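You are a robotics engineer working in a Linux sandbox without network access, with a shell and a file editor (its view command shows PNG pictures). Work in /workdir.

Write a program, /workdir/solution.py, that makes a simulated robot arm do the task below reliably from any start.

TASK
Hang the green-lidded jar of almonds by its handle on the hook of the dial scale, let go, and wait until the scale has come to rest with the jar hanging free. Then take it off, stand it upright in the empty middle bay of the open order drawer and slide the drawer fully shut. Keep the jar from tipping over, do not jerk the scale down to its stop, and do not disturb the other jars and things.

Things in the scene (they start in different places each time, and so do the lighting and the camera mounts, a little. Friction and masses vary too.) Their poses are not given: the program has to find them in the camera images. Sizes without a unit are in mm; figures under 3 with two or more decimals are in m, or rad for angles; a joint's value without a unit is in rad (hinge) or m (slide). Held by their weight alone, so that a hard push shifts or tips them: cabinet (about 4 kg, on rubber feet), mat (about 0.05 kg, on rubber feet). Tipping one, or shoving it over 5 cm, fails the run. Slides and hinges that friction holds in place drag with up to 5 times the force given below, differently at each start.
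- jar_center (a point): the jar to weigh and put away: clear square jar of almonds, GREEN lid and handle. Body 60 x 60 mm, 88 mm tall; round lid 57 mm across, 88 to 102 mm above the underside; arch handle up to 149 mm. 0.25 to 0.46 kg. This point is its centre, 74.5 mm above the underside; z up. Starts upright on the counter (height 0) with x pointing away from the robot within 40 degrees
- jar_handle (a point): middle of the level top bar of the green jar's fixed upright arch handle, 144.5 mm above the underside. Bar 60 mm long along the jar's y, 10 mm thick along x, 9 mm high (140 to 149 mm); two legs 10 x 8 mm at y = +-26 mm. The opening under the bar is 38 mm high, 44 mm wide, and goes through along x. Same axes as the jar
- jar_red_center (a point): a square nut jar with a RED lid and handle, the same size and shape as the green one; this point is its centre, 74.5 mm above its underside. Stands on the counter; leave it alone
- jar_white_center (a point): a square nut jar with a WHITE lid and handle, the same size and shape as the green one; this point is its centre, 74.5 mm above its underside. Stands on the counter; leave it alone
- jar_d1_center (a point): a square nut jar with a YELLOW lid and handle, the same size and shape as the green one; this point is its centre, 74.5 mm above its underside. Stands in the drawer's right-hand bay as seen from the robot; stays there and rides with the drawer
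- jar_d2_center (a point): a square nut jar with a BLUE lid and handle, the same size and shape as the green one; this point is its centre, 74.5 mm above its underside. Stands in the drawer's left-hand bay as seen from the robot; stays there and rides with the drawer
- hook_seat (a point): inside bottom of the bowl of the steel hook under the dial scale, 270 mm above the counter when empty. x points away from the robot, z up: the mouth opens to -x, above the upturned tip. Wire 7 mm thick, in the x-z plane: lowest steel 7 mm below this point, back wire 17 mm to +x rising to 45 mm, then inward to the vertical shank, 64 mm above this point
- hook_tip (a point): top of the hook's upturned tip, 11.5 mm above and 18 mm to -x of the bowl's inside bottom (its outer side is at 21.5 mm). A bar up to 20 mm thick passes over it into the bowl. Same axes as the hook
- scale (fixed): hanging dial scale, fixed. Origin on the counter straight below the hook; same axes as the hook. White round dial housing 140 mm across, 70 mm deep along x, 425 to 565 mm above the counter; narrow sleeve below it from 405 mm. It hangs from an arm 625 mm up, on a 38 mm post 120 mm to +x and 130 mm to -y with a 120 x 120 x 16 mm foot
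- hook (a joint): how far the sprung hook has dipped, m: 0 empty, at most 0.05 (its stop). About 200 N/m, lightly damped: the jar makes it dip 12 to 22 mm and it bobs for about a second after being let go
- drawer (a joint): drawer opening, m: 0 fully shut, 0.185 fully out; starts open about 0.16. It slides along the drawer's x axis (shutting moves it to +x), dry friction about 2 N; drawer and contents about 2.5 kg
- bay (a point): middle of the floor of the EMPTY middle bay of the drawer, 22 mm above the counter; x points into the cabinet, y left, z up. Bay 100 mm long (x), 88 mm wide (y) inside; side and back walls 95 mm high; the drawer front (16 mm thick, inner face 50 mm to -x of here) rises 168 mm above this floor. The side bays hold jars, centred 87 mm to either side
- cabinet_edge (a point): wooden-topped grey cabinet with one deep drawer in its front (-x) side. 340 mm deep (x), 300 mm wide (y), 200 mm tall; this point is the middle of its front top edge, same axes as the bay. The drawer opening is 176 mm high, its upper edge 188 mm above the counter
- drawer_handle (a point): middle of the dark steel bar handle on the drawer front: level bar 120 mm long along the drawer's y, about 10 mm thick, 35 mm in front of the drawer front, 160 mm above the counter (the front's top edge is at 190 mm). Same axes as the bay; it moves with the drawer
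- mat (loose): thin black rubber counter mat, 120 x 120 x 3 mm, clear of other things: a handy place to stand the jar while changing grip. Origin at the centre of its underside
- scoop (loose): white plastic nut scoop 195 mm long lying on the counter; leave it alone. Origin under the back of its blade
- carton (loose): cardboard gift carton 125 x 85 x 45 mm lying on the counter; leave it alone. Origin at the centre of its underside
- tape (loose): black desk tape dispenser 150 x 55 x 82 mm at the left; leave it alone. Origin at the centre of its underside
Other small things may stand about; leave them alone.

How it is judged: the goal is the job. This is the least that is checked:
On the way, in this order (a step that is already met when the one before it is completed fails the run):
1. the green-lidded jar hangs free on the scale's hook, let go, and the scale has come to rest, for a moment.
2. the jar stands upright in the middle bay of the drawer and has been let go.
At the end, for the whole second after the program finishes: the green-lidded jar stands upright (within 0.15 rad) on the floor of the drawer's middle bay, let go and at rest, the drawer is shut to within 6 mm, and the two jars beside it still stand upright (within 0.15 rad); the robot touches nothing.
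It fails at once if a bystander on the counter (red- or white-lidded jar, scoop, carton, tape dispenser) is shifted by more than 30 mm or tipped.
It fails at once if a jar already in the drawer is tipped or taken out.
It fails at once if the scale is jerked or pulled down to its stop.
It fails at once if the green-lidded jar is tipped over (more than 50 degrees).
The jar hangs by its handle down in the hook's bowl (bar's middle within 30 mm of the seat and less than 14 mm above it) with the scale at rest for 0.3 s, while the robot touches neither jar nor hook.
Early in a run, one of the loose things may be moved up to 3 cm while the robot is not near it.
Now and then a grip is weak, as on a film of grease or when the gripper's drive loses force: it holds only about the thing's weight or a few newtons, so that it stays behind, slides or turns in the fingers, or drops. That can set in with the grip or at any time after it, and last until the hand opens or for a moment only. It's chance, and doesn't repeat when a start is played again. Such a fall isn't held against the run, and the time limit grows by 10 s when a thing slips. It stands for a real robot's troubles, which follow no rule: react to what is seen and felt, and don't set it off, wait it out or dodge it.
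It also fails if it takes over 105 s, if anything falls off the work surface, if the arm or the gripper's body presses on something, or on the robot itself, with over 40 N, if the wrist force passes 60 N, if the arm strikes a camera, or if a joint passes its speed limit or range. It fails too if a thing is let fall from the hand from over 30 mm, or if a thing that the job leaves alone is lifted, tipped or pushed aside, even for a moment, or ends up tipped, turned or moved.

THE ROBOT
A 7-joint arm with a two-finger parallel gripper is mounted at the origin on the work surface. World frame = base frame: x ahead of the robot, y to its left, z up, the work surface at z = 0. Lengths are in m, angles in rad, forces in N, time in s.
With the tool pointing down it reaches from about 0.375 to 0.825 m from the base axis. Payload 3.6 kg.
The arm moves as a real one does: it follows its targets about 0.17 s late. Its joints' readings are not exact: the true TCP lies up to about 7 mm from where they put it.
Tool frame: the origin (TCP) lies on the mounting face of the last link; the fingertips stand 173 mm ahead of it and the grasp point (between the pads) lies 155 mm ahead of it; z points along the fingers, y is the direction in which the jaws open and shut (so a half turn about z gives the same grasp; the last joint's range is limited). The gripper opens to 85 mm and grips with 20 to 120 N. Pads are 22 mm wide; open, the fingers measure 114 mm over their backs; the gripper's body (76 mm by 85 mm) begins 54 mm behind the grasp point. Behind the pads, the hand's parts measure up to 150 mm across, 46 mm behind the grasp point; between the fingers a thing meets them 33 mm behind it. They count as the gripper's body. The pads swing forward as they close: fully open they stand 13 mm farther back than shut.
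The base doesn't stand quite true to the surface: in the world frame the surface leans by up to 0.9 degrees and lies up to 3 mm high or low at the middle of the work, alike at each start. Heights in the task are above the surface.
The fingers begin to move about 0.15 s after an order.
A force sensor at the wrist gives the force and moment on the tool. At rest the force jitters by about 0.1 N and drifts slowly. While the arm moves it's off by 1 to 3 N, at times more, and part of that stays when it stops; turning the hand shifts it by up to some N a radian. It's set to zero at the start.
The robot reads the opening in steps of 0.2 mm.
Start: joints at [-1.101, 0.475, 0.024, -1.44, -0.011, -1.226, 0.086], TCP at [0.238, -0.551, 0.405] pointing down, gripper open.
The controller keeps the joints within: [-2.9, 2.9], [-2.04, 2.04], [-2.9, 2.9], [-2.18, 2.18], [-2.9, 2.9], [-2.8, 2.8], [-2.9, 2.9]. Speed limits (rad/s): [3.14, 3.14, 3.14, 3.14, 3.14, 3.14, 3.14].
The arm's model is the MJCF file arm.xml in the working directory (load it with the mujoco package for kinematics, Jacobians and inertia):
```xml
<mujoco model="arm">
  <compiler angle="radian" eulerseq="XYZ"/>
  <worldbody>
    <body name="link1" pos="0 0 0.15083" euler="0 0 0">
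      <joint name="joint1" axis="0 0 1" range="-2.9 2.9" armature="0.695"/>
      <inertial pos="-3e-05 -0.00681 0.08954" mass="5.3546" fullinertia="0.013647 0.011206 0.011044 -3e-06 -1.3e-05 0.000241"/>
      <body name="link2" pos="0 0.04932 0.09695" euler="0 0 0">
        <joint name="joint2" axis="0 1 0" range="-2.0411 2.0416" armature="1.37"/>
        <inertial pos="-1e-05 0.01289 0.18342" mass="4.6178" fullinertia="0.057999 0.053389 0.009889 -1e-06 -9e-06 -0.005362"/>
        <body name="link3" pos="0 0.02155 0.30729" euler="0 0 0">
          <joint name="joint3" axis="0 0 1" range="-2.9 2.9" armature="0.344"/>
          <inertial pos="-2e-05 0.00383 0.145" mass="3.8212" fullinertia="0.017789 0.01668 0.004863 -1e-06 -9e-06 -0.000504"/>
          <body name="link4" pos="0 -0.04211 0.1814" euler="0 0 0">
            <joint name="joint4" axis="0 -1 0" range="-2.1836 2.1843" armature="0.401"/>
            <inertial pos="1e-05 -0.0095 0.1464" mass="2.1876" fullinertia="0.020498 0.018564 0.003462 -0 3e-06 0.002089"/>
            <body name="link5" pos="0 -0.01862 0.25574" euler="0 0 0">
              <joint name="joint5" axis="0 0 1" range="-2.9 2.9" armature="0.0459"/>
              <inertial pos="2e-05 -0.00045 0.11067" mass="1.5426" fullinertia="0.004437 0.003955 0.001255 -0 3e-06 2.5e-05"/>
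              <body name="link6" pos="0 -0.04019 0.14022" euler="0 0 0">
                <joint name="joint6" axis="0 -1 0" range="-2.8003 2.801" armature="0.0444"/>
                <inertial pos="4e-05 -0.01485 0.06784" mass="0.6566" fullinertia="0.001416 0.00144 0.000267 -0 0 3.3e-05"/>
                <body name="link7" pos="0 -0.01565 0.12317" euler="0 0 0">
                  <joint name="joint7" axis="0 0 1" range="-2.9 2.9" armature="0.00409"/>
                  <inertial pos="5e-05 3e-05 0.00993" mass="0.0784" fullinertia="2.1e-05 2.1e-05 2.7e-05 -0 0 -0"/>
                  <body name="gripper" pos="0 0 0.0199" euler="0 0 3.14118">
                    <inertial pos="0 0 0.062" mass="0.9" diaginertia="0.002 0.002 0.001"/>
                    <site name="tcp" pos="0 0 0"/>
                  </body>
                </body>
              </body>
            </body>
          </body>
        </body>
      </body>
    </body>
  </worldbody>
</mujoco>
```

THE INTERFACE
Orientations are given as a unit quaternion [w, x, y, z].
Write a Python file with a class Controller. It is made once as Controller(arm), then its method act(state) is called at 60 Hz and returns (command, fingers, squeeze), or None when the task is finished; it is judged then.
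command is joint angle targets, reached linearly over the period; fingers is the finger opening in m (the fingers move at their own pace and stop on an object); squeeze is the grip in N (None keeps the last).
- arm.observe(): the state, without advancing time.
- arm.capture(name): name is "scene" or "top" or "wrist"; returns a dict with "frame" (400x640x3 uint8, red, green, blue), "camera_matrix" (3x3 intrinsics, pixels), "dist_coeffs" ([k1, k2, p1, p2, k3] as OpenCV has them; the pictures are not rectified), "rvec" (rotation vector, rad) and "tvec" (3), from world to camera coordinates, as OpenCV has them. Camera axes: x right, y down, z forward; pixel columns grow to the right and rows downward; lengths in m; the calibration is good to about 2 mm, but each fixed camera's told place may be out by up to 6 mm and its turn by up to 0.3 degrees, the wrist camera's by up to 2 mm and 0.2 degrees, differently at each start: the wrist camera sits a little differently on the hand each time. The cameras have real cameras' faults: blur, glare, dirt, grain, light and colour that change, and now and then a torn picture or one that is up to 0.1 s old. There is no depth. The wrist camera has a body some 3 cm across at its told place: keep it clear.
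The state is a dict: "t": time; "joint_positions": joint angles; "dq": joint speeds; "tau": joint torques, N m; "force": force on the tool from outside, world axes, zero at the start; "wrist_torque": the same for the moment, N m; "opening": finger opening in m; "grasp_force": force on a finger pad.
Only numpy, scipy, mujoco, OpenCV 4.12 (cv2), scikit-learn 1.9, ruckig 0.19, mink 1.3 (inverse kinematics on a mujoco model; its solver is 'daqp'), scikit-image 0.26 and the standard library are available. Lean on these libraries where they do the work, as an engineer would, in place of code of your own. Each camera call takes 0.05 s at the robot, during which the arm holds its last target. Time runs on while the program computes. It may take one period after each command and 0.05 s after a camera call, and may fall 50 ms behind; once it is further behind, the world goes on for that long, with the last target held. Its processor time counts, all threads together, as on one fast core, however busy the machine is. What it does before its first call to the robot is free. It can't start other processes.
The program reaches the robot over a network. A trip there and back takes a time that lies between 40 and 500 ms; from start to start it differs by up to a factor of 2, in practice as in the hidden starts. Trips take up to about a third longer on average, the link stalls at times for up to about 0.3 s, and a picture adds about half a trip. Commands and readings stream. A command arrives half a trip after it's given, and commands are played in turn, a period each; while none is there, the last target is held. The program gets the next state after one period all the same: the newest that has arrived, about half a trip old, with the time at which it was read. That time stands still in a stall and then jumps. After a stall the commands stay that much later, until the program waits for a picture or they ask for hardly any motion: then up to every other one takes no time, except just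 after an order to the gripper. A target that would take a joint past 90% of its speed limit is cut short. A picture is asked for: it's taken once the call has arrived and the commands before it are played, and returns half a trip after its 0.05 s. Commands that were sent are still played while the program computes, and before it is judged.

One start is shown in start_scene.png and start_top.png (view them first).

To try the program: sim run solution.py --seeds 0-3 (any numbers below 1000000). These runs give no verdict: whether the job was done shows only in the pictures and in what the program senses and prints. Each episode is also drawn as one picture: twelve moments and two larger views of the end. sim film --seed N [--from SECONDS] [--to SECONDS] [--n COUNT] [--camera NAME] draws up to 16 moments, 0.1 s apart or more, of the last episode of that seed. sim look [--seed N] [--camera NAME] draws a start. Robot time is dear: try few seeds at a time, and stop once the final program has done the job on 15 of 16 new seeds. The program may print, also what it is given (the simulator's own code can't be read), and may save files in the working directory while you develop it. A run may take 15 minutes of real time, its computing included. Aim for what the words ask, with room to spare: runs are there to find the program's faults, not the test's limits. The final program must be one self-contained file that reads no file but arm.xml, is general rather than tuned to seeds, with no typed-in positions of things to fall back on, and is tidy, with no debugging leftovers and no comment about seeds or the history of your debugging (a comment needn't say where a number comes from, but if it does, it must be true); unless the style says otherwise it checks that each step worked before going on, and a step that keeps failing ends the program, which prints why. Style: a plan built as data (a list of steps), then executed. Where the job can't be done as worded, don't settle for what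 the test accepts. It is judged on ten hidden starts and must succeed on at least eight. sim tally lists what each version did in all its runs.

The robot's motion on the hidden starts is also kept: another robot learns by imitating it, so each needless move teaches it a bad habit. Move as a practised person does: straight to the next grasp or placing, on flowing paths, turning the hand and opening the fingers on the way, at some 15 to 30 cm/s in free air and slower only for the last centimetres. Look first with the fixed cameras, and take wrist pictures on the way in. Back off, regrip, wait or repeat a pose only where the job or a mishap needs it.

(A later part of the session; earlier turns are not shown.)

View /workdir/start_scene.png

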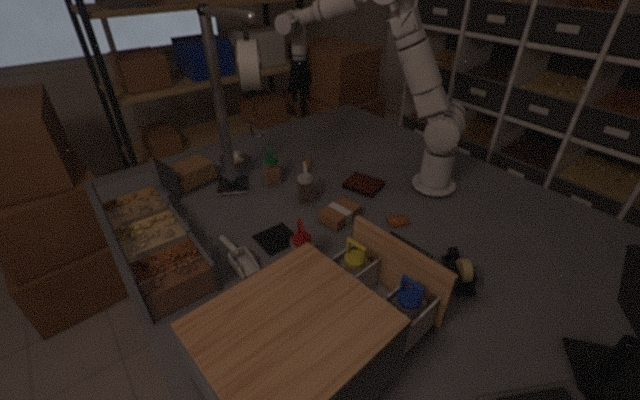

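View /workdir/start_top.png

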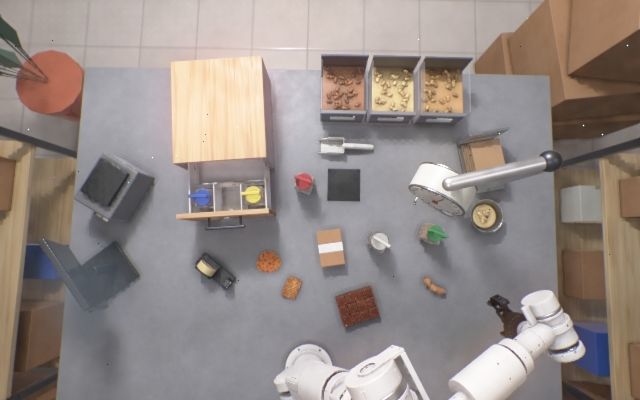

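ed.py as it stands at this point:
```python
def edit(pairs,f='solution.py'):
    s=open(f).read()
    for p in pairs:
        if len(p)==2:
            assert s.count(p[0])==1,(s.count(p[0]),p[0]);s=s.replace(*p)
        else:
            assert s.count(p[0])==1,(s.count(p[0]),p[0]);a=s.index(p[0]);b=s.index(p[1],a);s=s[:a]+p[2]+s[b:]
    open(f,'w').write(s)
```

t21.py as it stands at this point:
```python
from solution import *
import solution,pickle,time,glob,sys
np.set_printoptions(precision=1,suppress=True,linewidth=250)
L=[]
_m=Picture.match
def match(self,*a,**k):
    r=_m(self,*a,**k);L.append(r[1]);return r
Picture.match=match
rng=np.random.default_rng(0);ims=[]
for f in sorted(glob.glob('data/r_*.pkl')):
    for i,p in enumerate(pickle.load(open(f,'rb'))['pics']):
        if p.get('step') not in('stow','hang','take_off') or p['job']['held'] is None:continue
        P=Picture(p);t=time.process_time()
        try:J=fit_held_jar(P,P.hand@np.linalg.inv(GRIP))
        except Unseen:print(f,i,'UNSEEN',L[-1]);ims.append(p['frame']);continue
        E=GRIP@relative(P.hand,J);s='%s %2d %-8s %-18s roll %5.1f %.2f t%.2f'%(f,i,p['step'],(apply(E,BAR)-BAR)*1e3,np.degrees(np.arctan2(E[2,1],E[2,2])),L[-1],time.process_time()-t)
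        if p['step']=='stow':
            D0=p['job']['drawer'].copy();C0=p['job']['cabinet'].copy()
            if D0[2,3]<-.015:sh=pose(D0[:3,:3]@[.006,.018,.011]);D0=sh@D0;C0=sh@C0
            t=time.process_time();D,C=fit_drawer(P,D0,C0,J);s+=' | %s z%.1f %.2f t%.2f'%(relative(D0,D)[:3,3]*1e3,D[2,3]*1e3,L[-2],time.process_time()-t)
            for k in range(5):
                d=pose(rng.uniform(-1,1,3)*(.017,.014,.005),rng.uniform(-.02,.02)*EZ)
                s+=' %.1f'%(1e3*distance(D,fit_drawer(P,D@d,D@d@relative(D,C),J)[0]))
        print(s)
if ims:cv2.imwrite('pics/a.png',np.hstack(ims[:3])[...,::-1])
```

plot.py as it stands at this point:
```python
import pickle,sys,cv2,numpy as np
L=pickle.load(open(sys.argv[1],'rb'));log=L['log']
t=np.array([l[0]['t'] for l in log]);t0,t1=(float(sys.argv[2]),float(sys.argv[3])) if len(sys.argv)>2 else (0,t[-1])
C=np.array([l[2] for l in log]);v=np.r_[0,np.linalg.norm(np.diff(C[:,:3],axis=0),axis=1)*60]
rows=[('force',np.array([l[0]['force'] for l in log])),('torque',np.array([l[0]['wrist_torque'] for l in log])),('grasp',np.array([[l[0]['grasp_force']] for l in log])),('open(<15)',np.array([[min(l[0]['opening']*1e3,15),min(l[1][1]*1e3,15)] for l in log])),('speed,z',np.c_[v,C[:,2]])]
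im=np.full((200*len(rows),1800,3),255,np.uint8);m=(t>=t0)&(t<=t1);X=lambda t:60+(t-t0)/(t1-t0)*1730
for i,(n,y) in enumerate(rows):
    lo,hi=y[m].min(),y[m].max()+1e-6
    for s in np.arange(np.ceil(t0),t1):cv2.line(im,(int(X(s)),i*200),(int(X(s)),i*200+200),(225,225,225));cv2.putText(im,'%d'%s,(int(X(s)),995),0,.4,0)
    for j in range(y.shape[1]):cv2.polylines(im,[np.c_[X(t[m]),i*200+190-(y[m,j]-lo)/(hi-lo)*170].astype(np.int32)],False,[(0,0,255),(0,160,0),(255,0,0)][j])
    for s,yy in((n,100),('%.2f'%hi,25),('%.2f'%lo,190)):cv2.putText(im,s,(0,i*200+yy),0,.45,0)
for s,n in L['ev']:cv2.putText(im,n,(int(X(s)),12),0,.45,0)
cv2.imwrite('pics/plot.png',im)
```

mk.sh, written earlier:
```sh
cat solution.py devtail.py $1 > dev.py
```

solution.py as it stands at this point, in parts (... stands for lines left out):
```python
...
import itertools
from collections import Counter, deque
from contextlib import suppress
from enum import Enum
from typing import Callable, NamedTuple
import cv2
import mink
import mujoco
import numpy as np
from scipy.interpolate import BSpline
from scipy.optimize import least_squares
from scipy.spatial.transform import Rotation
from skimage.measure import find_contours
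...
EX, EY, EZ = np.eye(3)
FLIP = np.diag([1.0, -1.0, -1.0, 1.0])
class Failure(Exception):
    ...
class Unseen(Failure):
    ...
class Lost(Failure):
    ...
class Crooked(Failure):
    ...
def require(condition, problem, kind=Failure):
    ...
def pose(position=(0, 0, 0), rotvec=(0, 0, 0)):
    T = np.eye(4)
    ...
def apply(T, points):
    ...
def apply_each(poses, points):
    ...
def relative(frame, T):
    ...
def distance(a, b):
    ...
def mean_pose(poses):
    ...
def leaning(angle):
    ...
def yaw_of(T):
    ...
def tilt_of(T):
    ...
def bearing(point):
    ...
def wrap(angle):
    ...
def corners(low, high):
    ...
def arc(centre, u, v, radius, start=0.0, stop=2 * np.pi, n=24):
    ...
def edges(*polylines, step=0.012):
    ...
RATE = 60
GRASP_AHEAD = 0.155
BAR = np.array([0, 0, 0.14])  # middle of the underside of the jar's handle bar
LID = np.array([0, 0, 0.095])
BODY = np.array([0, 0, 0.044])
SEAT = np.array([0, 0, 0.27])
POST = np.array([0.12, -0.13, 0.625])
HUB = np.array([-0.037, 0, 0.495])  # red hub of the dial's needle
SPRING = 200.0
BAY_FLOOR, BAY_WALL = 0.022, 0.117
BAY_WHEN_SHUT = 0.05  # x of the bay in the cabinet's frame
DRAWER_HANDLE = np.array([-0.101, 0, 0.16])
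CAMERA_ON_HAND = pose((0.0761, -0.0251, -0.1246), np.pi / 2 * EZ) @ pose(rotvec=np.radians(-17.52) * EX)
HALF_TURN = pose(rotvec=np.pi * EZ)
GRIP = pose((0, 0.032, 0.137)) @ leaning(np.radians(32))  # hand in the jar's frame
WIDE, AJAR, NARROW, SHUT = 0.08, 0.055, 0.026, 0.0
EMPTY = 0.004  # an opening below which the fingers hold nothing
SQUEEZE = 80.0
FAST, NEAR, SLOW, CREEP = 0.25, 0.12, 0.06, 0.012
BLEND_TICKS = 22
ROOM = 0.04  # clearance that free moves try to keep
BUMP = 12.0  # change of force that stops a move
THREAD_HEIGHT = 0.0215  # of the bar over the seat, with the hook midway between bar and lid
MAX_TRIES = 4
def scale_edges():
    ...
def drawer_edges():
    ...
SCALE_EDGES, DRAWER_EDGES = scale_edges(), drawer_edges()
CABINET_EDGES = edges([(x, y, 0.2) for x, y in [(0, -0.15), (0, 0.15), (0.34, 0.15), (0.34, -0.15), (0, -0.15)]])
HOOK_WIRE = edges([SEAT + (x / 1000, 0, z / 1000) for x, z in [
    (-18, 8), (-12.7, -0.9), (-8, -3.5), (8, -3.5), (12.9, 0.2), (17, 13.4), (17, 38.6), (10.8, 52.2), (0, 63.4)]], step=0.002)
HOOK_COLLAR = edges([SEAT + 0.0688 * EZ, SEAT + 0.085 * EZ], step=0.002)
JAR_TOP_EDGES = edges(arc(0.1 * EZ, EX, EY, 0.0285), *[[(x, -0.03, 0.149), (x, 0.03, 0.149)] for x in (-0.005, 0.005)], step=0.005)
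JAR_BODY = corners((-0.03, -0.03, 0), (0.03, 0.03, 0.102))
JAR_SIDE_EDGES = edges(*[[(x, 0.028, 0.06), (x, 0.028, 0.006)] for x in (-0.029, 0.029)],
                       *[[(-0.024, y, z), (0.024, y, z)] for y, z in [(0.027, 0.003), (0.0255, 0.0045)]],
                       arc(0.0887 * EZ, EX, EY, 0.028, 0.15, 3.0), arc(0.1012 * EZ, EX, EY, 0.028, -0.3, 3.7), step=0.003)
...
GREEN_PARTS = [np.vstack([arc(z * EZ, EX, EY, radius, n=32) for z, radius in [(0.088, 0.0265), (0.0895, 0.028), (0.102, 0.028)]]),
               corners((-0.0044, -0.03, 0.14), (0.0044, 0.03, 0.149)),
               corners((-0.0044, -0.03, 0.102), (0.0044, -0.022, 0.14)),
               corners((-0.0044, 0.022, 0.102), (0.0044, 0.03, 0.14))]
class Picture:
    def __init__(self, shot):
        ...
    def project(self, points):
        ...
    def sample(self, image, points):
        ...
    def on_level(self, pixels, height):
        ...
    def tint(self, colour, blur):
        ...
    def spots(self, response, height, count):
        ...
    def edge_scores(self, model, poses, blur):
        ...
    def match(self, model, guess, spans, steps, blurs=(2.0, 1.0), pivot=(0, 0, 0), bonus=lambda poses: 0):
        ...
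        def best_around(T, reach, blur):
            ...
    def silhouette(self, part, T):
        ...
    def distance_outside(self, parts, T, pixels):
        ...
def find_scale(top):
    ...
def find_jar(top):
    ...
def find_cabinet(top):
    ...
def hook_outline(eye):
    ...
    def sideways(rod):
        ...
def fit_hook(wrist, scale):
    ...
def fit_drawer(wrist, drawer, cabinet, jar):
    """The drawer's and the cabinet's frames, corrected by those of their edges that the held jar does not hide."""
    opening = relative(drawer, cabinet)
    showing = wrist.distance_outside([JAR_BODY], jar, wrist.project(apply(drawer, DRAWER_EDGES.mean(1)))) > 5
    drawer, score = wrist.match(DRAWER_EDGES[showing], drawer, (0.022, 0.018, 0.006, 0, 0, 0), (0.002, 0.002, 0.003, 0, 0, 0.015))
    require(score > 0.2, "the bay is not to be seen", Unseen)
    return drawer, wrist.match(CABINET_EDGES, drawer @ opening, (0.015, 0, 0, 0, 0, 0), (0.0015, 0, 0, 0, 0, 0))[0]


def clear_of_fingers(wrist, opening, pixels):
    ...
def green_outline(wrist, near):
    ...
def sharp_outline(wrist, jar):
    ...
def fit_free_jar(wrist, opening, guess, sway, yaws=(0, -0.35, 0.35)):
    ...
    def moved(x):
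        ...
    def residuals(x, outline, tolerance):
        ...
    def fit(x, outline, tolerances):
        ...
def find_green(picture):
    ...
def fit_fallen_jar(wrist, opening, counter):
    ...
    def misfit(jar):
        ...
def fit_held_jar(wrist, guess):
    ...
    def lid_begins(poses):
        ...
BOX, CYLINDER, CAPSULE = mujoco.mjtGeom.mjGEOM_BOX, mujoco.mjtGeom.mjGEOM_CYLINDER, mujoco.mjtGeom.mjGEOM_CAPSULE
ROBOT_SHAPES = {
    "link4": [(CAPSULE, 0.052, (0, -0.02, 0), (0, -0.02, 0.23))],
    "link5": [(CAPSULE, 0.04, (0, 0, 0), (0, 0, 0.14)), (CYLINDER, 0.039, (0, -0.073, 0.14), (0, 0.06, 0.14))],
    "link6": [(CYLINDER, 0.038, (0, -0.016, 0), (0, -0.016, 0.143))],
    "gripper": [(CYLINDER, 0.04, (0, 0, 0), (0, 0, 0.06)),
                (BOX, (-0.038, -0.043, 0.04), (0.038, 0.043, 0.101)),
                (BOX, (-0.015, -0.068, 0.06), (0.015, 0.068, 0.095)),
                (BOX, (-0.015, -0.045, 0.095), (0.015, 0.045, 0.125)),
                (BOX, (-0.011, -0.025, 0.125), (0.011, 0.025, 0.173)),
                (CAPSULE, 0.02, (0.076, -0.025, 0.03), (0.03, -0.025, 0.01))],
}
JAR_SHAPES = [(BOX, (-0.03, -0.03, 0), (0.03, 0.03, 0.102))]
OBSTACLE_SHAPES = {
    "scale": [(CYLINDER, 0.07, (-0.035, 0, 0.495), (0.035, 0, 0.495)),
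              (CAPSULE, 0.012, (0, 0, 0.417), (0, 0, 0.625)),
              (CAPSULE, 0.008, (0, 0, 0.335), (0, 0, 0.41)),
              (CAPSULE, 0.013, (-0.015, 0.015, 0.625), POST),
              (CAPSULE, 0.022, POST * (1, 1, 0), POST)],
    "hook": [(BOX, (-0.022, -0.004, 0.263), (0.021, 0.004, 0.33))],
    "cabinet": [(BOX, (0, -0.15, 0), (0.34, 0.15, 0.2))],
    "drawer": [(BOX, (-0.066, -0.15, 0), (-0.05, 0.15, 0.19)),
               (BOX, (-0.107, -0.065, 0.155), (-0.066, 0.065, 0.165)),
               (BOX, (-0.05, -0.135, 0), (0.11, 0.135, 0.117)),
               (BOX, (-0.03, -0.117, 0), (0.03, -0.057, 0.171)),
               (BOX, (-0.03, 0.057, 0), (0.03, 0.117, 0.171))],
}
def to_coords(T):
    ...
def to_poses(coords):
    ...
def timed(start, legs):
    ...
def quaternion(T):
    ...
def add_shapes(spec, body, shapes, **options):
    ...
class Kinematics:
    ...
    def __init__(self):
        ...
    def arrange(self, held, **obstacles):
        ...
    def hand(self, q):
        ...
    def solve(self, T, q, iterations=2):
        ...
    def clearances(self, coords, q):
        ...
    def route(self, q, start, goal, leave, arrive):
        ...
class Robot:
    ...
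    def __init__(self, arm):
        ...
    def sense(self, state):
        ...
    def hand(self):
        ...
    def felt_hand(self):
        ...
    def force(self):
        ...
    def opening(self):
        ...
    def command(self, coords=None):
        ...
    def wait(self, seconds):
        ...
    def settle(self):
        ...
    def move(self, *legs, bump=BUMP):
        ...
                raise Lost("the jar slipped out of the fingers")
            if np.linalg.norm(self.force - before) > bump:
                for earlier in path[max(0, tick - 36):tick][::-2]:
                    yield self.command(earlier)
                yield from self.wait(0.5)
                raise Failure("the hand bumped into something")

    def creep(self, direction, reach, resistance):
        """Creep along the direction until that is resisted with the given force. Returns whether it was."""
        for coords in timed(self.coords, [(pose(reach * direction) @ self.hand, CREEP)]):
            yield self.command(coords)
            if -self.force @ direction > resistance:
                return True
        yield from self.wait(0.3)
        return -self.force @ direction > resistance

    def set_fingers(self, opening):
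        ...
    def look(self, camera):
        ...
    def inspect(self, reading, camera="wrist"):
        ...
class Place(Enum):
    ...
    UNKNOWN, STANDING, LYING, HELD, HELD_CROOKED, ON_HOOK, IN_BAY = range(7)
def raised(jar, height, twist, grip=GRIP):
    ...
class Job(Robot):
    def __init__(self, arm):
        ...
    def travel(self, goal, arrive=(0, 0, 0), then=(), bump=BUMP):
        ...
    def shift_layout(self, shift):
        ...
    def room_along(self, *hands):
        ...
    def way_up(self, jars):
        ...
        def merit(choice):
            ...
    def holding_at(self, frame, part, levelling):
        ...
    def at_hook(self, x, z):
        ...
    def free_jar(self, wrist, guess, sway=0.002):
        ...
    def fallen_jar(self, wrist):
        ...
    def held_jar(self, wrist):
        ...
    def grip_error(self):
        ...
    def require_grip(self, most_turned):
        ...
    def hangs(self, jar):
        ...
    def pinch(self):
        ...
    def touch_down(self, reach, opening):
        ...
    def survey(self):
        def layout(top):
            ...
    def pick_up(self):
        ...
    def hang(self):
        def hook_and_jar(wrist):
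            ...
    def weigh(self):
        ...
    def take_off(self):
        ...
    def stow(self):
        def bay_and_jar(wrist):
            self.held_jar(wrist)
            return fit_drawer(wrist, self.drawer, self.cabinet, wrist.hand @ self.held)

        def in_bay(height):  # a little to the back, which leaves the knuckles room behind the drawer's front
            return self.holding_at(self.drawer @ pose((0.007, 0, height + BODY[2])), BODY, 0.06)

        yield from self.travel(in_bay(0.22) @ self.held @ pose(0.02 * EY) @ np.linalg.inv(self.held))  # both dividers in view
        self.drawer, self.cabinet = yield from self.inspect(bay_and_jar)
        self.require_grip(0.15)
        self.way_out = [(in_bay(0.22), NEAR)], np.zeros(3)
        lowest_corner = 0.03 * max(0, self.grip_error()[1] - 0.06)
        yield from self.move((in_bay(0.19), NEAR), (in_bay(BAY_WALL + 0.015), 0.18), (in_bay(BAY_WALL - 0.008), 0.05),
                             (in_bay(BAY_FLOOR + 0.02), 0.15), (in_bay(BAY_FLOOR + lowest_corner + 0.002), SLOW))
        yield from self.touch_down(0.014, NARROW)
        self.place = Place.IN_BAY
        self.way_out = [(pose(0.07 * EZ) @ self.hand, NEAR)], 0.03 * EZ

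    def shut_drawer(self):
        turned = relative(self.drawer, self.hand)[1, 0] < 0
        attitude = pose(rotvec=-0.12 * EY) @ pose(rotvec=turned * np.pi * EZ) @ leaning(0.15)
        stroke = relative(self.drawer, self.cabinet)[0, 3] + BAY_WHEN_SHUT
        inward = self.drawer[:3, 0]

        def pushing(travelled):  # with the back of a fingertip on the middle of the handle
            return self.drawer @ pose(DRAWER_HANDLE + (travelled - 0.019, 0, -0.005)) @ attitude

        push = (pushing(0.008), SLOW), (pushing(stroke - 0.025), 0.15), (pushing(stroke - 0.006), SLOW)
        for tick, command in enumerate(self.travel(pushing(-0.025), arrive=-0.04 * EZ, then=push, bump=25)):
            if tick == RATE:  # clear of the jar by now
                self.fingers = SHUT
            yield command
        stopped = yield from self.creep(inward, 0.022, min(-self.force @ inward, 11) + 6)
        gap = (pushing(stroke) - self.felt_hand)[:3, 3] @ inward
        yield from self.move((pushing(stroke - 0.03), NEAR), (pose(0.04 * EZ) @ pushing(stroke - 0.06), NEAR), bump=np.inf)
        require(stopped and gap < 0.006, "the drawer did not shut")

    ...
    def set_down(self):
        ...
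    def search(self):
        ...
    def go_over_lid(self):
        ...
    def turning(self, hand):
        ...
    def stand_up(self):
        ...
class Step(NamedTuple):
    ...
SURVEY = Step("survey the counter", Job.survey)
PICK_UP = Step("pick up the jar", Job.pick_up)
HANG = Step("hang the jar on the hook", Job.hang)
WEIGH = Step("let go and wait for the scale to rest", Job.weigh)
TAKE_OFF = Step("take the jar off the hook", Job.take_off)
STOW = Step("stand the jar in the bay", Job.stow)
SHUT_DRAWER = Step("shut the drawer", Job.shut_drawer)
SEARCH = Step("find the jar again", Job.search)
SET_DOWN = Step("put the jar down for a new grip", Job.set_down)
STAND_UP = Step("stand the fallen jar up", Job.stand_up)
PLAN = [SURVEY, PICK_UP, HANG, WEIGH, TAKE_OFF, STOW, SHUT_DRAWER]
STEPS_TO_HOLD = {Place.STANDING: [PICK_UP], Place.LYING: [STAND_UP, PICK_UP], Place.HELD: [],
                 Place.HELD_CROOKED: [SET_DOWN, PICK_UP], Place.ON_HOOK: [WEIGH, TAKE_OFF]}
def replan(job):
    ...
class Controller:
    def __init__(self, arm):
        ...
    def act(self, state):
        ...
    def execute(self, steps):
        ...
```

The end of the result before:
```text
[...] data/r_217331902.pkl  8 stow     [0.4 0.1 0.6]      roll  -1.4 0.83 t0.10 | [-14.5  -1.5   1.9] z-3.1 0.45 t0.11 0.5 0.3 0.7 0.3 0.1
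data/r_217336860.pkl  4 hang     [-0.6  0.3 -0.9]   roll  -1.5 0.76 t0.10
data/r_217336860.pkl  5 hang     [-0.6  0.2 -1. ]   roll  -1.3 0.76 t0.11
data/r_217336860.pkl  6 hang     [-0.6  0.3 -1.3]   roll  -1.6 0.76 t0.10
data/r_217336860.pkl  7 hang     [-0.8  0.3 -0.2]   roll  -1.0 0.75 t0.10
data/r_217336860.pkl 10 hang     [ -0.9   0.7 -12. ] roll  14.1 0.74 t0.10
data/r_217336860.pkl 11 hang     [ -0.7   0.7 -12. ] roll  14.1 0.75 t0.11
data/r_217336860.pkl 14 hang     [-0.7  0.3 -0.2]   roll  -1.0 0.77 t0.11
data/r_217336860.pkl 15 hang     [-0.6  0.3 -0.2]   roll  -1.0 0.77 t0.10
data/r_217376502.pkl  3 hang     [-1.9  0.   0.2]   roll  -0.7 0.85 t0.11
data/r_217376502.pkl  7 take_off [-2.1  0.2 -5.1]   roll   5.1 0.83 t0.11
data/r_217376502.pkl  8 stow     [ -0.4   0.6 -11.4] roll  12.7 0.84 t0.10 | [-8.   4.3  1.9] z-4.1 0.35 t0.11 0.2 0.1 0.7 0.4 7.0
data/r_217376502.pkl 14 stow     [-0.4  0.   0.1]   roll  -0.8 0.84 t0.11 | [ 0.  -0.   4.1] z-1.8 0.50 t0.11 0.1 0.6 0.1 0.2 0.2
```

```bash
cd /workdir && python - <<'E'
from ed import edit
edit([
('''(0.002, 0.002, 0.003, 0, 0, 0.015))''','''(0.002, 0.002, 0.003, 0, 0, 0.015),
                                (1.2, 1.0))'''),
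('''            return self.holding_at(self.drawer @ pose((0.007, 0, height + BODY[2])), BODY, 0.06)''',
'''            levelling = 0.08 + 2 * (height - BAY_FLOOR)  # low down, the next jar is in the way of a leaning hand
            return self.holding_at(self.drawer @ pose((0.007, 0, height + BODY[2])), BODY, levelling)'''),
('self.require_grip(0.15)','self.require_grip(0.28)'),
('self.grip_error()[1] - 0.06)','self.grip_error()[1] - 0.08)'),
])
E
python t21.py | grep '|'; sh mk.sh; sim run dev.py --seeds 19-22
```

```text
data/r_215865781.pkl 13 stow     [ 2.3 -0.1 -1.9]   roll   1.4 0.63 t0.11 | [-9.5 -9.5  3.8] z-3.3 0.52 t0.11 0.3 0.1 0.2 0.4 0.3
data/r_216329228.pkl  8 stow     [ 1.1  0.3 -0.8]   roll  -1.9 0.69 t0.11 | [-10.   -9.2   3.8] z-4.0 0.52 t0.12 0.6 1.4 0.8 0.3 1.1
data/r_216329985.pkl  8 stow     [ 0.8  0.2 -1.2]   roll  -0.6 0.82 t0.11 | [10.2  3.8  3.4] z-0.4 0.47 t0.12 0.2 0.3 0.2 0.6 1.1
data/r_216334246.pkl  8 stow     [ 0.6  0.1 -1.1]   roll   0.6 0.83 t0.11 | [-15.3  -4.5   1.9] z-3.6 0.38 t0.11 0.5 0.3 0.4 0.5 0.2
data/r_216336178.pkl  9 stow     [-0.4  0.5 -2.2]   roll  -1.7 0.82 t0.11 | [6.5 1.  3.4] z-1.1 0.48 t0.12 1.2 0.3 0.4 0.7 0.2
data/r_216523389.pkl  8 stow     [-1.5  0.   0. ]   roll  -0.4 0.78 t0.11 | [-2.5  2.3  4.1] z-2.4 0.44 t0.13 0.4 0.6 7.4 0.5 0.8
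data/r_216523881.pkl  9 stow     [-0.   0.  -0.1]   roll  -0.5 0.80 t0.10 | [-5.5  0.5  1.9] z-5.4 0.48 t0.12 0.2 0.3 0.2 0.1 0.5
data/r_216538929.pkl  8 stow     [-0.4 -0.2  1.1]   roll   0.6 0.77 t0.11 | [-15.   -3.7   3.8] z-3.8 0.49 t0.12 0.8 0.2 0.5 0.9 0.2
data/r_216543374.pkl 13 stow     [ 0.4  0.1 -1.3]   roll   0.6 0.75 t0.11 | [-12.    0.5   3. ] z0.0 0.40 t0.12 1.0 0.1 0.1 0.8 0.3
data/r_216582309.pkl  8 stow     [1.5 0.  0.2]      roll  -0.6 0.79 t0.11 | [ 0.5 -3.7  2.6] z-5.4 0.50 t0.12 0.4 0.4 0.1 0.1 0.1
data/r_217331902.pkl  8 stow     [0.4 0.1 0.6]      roll  -1.4 0.83 t0.11 | [-14.5  -1.5   1.9] z-3.1 0.45 t0.12 0.7 0.9 1.1 0.9 1.0
data/r_217376502.pkl  8 stow     [ -0.4   0.6 -11.4] roll  12.7 0.84 t0.11 | [-8.   4.3  1.9] z-4.1 0.35 t0.12 0.2 0.1 0.7 9.5 3.3
data/r_217376502.pkl 14 stow     [-0.4  0.   0.1]   roll  -0.8 0.84 t0.12 | [0.  0.  4.1] z-1.8 0.50 t0.12 0.0 0.1 0.1 0.2 0.2
seed 19: ran (30.12 s, 1.44 s of it while the program computed)
  peaks (forces smoothed over 0.04 s; joint_speed as a share of its limit): {'wrist_N': 28.24, 'joint_speed': 0.23}
  printed:
      0.0 survey F [0. 0. 0.]
      0.0 pick_up F [0. 0. 0.]
      1.9    free [ -5.    5.7 -66.4] [ -0.1  -0.  -14. ]
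      3.6    free [-0.1  0.9 -0.3] [-0.1  0.  -0.8]
      4.7 hang F [-0.8  0.   2.2]
      6.9    held [-1.7  1.1  0.7] [-0.2  0.   0. ] 0.69 open 8.2 F [ 0.1  0.6 -4. ]
      6.9    hook [-0.9  3.3  3.8] 0.51
     10.0 weigh F [-0.1 -0.7 -0.7]
     11.5    free [-1.3  0.9  1.2] [-0.7 -0.1 -0.3] seat [ -0.3   0.3 -18.2]
     11.5    free [-1.3  1.1  1.3] [-0.7 -0.1 -0.3] seat [ -0.2   0.1 -18.1]
     12.3    free [-1.3  1.   1.3] [-0.6 -0.  -0.3] seat [ -0.3   0.2 -18.1]
     12.3 take_off F [-0.3 -0.2 -0.3]
     14.6    held [-1.5 -0.   0.2] [-0.2  0.   0. ] 0.72 open 8.2 F [-0.4 -0.1 -3.3]
     14.6 stow F [-0.4 -0.1 -3.3]
     18.8    held [-1.1  0.2 -0.1] [-1.3  0.   0. ] 0.74 open 8.2 F [-0.2  0.1 -3.8]
     18.8    drawer [-4.8 -3.   3.8] [0.  0.  0.4] 0.44 open [105.6   0.    0. ]
     22.1    creep True 6.5 [-0.2 -0.5 -4. ] [-0.5 -0.6 -1.8]
     22.5 shut_drawer F [-0.3  0.2 -0.3]
     27.6    creep True gap -0.6 11.7 [-5.3 -1.8  2.8] [-11.8  -3.3   6.9]
    The jar has been weighed and put away, and the drawer is shut.
     28.7 end data/r_217560523.pkl dips []
seed 20: ran (34.67 s, 1.27 s of it while the program computed)
  peaks (forces smoothed over 0.04 s; joint_speed as a share of its limit): {'wrist_N': 28.98, 'joint_speed': 0.23}
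  printed:
      0.0 survey F [0. 0. 0.]
      0.0 pick_up F [0. 0. 0.]
      4.0    free [ -3.1  15.7 -59.9] [-0.1  0.  -0. ]
      5.6    free [0.2 2.3 0.3] [-0.   0.  -0.3]
      6.9 hang F [-1.  -1.   4.4]
     10.3    held [-0.6  1.6  0.4] [-0.6  0.  -0. ] 0.71 open 8.0 F [ 0.5 -0.5 -3.5]
     10.3    hook [ 0.7 11.4 -2.3] 0.39
     13.4 weigh F [ 0.3 -1.1  0. ]
     15.0    free [ 0.2  1.5 -0.1] [-1.   0.9  0.1] seat [ -0.5   0.5 -20.3]
     15.0    free [ 0.2  1.5 -0.2] [-1.2  0.9  0.1] seat [ -0.5   0.5 -20.3]
     16.0    free [ 0.2  1.5 -0.2] [-1.1  0.9  0.1] seat [ -0.5   0.5 -20.3]
     16.0 take_off F [ 0.  -0.4  0.5]
     18.5    held [-0.7  0.   0.1] [-1.  0.  0.] 0.71 open 8.0 F [ 0.  -0.6 -2.9]
     18.5 stow F [ 0.  -0.6 -2.9]
     23.0    held [-0.9 -0.2  1.2] [0.6 0.  0. ] 0.76 open 8.0 F [ 0.3 -0.3 -3.5]
     23.0    drawer [ 0.5 -1.7  4.5] [0.  0.  0.6] 0.45 open [107.1  -0.    0. ]
     26.4    creep True 6.3 [-0.1 -0.4 -3.9] [-0.1 -0.7 -1.6]
     26.8 shut_drawer F [ 0.8 -0.4  0.2]
     32.1    creep True gap 0.7 13.9 [-7.3 -2.7  5. ] [-13.5  -5.2   9. ]
    The jar has been weighed and put away, and the drawer is shut.
     33.2 end data/r_217568268.pkl dips []
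seed 21: ran (33.08 s, 1.81 s of it while the program computed)
  peaks (forces smoothed over 0.04 s; joint_speed as a share of its limit): {'wrist_N': 29.81, 'joint_speed': 0.26}
  printed:
      0.0 survey F [0. 0. 0.]
      0.0 pick_up F [0. 0. 0.]
      2.1    free [  1.    6.7 -66.5] [-0.2  0.   1.2]
      3.7    free [-24.1  19.2   0.3] [-0.   0.   0.2]
      5.1    free [ 0.3 -0.  -0.3] [-0.   0.   0.3]
      6.6 hang F [-0.8 -0.2  1.6]
      9.1    held [ 0.2  0.  -0.1] [-1.2  0.   0. ] 0.79 open 8.0 F [ 0.3 -0.1 -4.1]
      9.1    hook [-1.2 -1.2  3.3] 0.48
     12.3 weigh F [-0.2 -0.9 -0.3]
     13.9    free [-0.1 -0.1 -0.1] [-1.  -0.1  0. ] seat [  0.4   0.2 -20.4]
     13.9    free [-0.2  0.1 -0. ] [-1.3 -0.2  0.1] seat [  0.4  -0.  -20.4]
     14.8    free [-0.1 -0.1 -0.1] [-1.3 -0.3  0.1] seat [  0.5   0.1 -20.5]
     14.8 take_off F [-0.1 -0.2  0.2]
     17.3    held [-0.6  0.  -2.4] [2.9 0.  0. ] 0.82 open 7.9 F [-0.  -0.2 -3.5]
     17.3 stow F [-0.  -0.2 -3.5]
     21.5    held [-0.9  0.1 -3.2] [2.6 0.  0. ] 0.79 open 7.9 F [-0.1  0.1 -4.1]
     21.5    drawer [-12.5  -6.2   5.2] [0. 0. 1.] 0.42 open [112.7   0.    0. ]
     25.0    creep True 6.7 [-0.2  0.1 -4. ] [-0.5 -0.4 -1.7]
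     25.4 shut_drawer F [0.  0.9 0.2]
     30.5    creep True gap -0.5 11.7 [-4.7 -2.1  2.6] [-11.1  -5.5   6.5]
    The jar has been weighed and put away, and the drawer is shut.
     31.6 end data/r_217566971.pkl dips [16.4]
seed 22: ran (33.59 s, 1.49 s of it while the program computed)
  peaks (forces smoothed over 0.04 s; joint_speed as a share of its limit): {'wrist_N': 24.05, 'joint_speed': 0.26}
  printed:
      0.0 survey F [0. 0. 0.]
      0.0 pick_up F [0. 0. 0.]
      3.8    free [  1.   6. -64.] [-0.1 -0.   0.2]
      5.6    free [19.6 -7.3 -0.2] [0.  0.1 0.8]
      6.7    free [1.  1.4 0.2] [ 0.   0.  -0.2]
      7.8 hang F [-0.6  0.2  1.3]
     10.3    held [-0.   0.1  0.3] [-0.  0. -0.] 0.66 open 8.2 F [-0.1 -1.6 -3.5]
     10.3    hook [-2.7 12.9  0.5] 0.27
     13.3 weigh F [ 0.5  0.5 -0.5]
     14.8    free [ 0.5  0.3 -1.3] [-1.   0.7  0.2] seat [  0.3  -0.4 -20.5]
     14.8    free [ 0.6  0.2 -1.3] [-0.1  0.6  0.2] seat [  0.3  -0.6 -20.5]
     15.6    free [ 0.6  0.2 -1.4] [-0.4  0.5  0.2] seat [  0.3  -0.5 -20.6]
     15.6 take_off F [-0.4 -0.3  0.3]
     17.9    held [-0.   0.2 -0.3] [-1.4  0.  -0. ] 0.69 open 8.2 F [-0.3 -0.3 -3. ]
     17.9 stow F [-0.3 -0.3 -3. ]
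     22.1    held [-0.2  0.2  0.1] [-1.1  0.  -0. ] 0.76 open 8.2 F [-0.1  0.1 -3.6]
     22.1    drawer [ -7.  -10.8   3.4] [0. 0. 1.] 0.53 open [108.8   0.    0. ]
     25.6    creep True 6.7 [-0.2  0.  -3.8] [-0.5  0.3 -1.2]
     25.9 shut_drawer F [ 0.9  0.4 -0.8]
     31.1    creep True gap 0.5 11.7 [-3.2 -1.3  2.7] [-9.2 -4.1  5.6]
    The jar has been weighed and put away, and the drawer is shut.
     32.2 end data/r_217566966.pkl dips []
seed 19 drawn, picture: /workdir/pics/film_54_19.png
seed 20 drawn, picture: /workdir/pics/film_54_20.png
seed 21 drawn, picture: /workdir/pics/film_54_21.png
seed 22 drawn, picture: /workdir/pics/film_54_22.png
4 run
```

View /workdir/pics/film_54_22.png

```bash
cd /workdir && python - <<'E'
from ed import edit
edit([
('(0.022, 0.018, 0.006, 0, 0, 0), (0.002, 0.002, 0.003, 0, 0, 0.015)','(0.022, 0.018, 0.008, 0, 0, 0), (0.002, 0.002, 0.002, 0, 0, 0.015)'),
('''    def creep(self, direction, reach, resistance):
        """Creep along the direction until that is resisted with the given force. Returns whether it was."""''',
'''    def creep(self, direction, reach, resistance, speed=CREEP):
        """Creep along the direction until the force against it exceeds the resistance. Returns whether it did."""'''),
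('@ self.hand, CREEP)]','@ self.hand, speed)]'),
('(pushing(stroke - 0.006), SLOW)','(pushing(stroke - 0.003), SLOW)'),
('self.creep(inward, 0.022, min(-self.force @ inward, 11) + 6)','self.creep(inward, 0.02, min(-self.force @ inward, 11) + 6, 0.008)'),
])
E
python t21.py | grep '|'; python plot.py data/r_217566966.pkl 0 33
```

View /workdir/pics/plot.png

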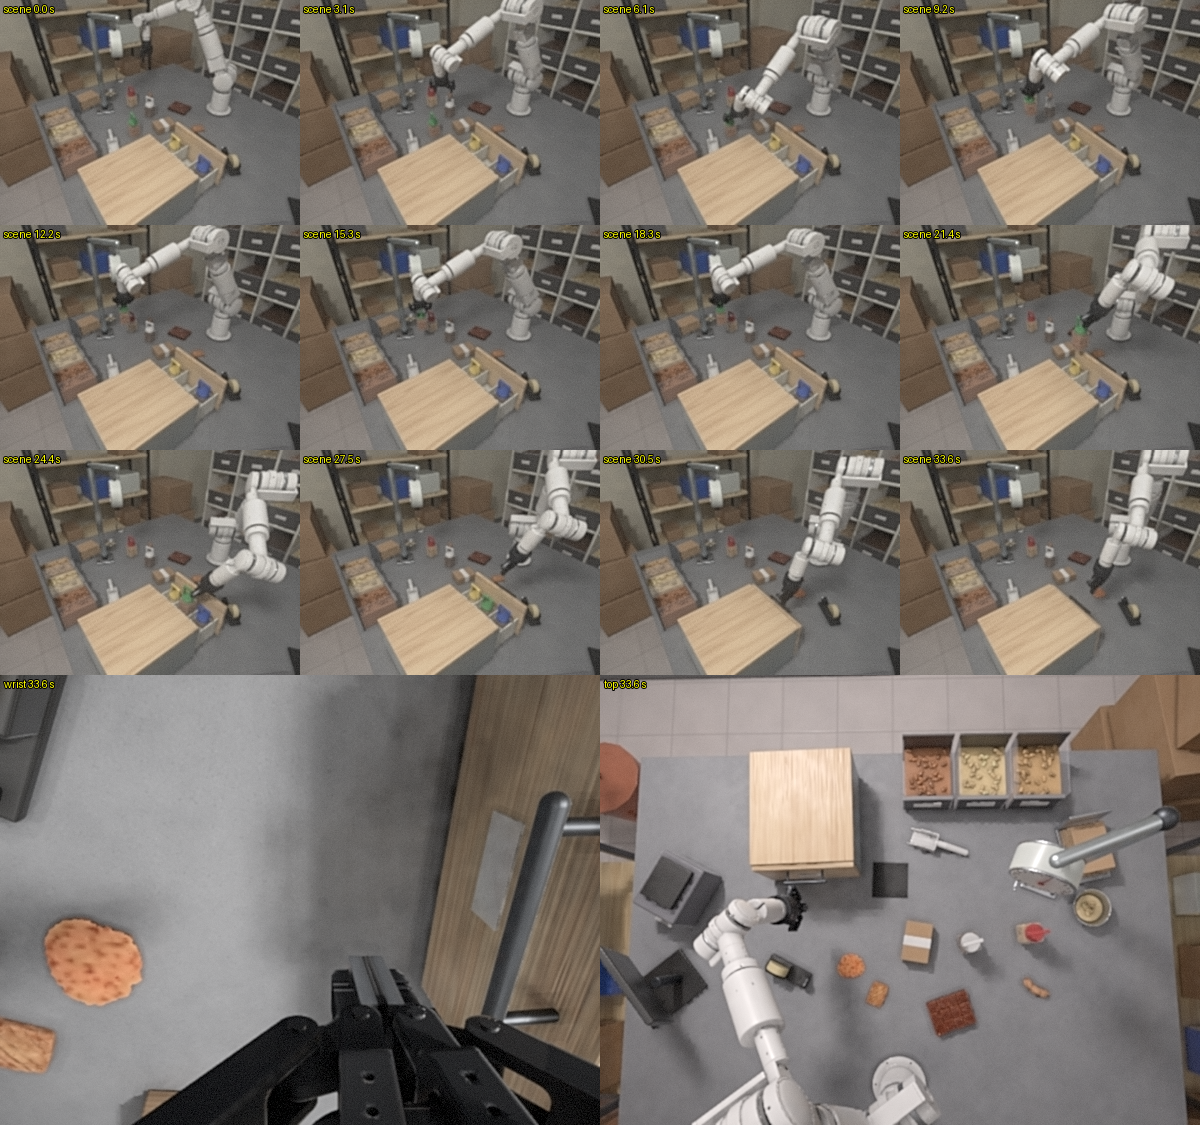

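```text
data/r_215865781.pkl 13 stow     [ 2.3 -0.1 -1.9]   roll   1.4 0.63 t0.13 | [-9.5 -9.5  3.8] z-3.3 0.52 t0.25 0.1 0.1 0.1 0.8 0.9
data/r_216329228.pkl  8 stow     [ 1.1  0.3 -0.8]   roll  -1.9 0.69 t0.12 | [-10.   -9.3   4. ] z-3.8 0.52 t0.19 0.6 0.9 1.1 0.1 0.2
data/r_216329985.pkl  8 stow     [ 0.8  0.2 -1.2]   roll  -0.6 0.82 t0.13 | [10.2  3.8  3.3] z-0.5 0.47 t0.20 0.4 0.5 0.1 1.4 1.1
data/r_216334246.pkl  8 stow     [ 0.6  0.1 -1.1]   roll   0.6 0.83 t0.11 | [-15.3  -4.5   2. ] z-3.5 0.38 t0.30 0.2 0.4 0.1 0.6 0.3
data/r_216336178.pkl  9 stow     [-0.4  0.5 -2.2]   roll  -1.7 0.82 t0.13 | [6.5 0.7 3.8] z-0.8 0.48 t0.21 0.6 0.4 1.0 1.2 0.2
data/r_216523389.pkl  8 stow     [-1.5  0.   0. ]   roll  -0.4 0.78 t0.15 | [-2.5  2.5  4. ] z-2.5 0.44 t0.23 0.2 0.6 0.9 0.2 0.6
data/r_216523881.pkl  9 stow     [-0.   0.  -0.1]   roll  -0.5 0.80 t0.13 | [-5.5  0.5  2. ] z-5.2 0.48 t0.21 0.2 0.2 0.2 0.1 0.4
data/r_216538929.pkl  8 stow     [-0.4 -0.2  1.1]   roll   0.6 0.77 t0.12 | [-15.   -4.    3.5] z-4.0 0.49 t0.26 0.3 0.1 0.2 0.6 0.5
data/r_216543374.pkl 13 stow     [ 0.4  0.1 -1.3]   roll   0.6 0.75 t0.12 | [-12.    0.5   3. ] z0.0 0.40 t0.20 1.6 0.1 0.9 1.4 0.5
data/r_216582309.pkl  8 stow     [1.5 0.  0.2]      roll  -0.6 0.79 t0.12 | [ 0.5 -3.7  2.5] z-5.5 0.50 t0.21 0.5 3.0 0.2 0.4 0.3
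data/r_217331902.pkl  8 stow     [0.4 0.1 0.6]      roll  -1.4 0.83 t0.11 | [-14.8  -1.3   1.5] z-3.5 0.45 t0.18 0.2 1.1 1.2 1.4 0.5
data/r_217376502.pkl  8 stow     [ -0.4   0.6 -11.4] roll  12.7 0.84 t0.10 | [-8.   4.2  1.7] z-4.2 0.35 t0.17 0.6 0.1 0.4 0.3 10.1
data/r_217376502.pkl 14 stow     [-0.4  0.   0.1]   roll  -0.8 0.84 t0.10 | [0.  0.  4.2] z-1.7 0.50 t0.17 0.1 0.2 0.2 0.1 0.2
data/r_217560523.pkl  8 stow     [-1.1  0.3 -0. ]   roll  -1.3 0.74 t0.11 | [-4.5 -3.5  4.2] z-1.9 0.43 t0.28 0.7 1.1 1.0 0.7 0.3
data/r_217566966.pkl  9 stow     [-0.2  0.3  0.1]   roll  -1.2 0.76 t0.10 | [ -7.  -10.8   3.5] z-4.1 0.53 t0.17 0.2 0.3 0.5 0.1 0.1
data/r_217566971.pkl 10 stow     [-0.9  0.1 -3.1]   roll   2.6 0.79 t0.11 | [-12.5  -6.3   5.2] z-1.5 0.41 t0.18 0.2 0.2 0.1 0.5 0.2
data/r_217568268.pkl  8 stow     [-0.9 -0.   1.3]   roll   0.4 0.76 t0.12 | [ 0.5 -1.7  4.5] z-1.5 0.45 t0.20 0.2 0.2 0.2 0.4 0.1
```

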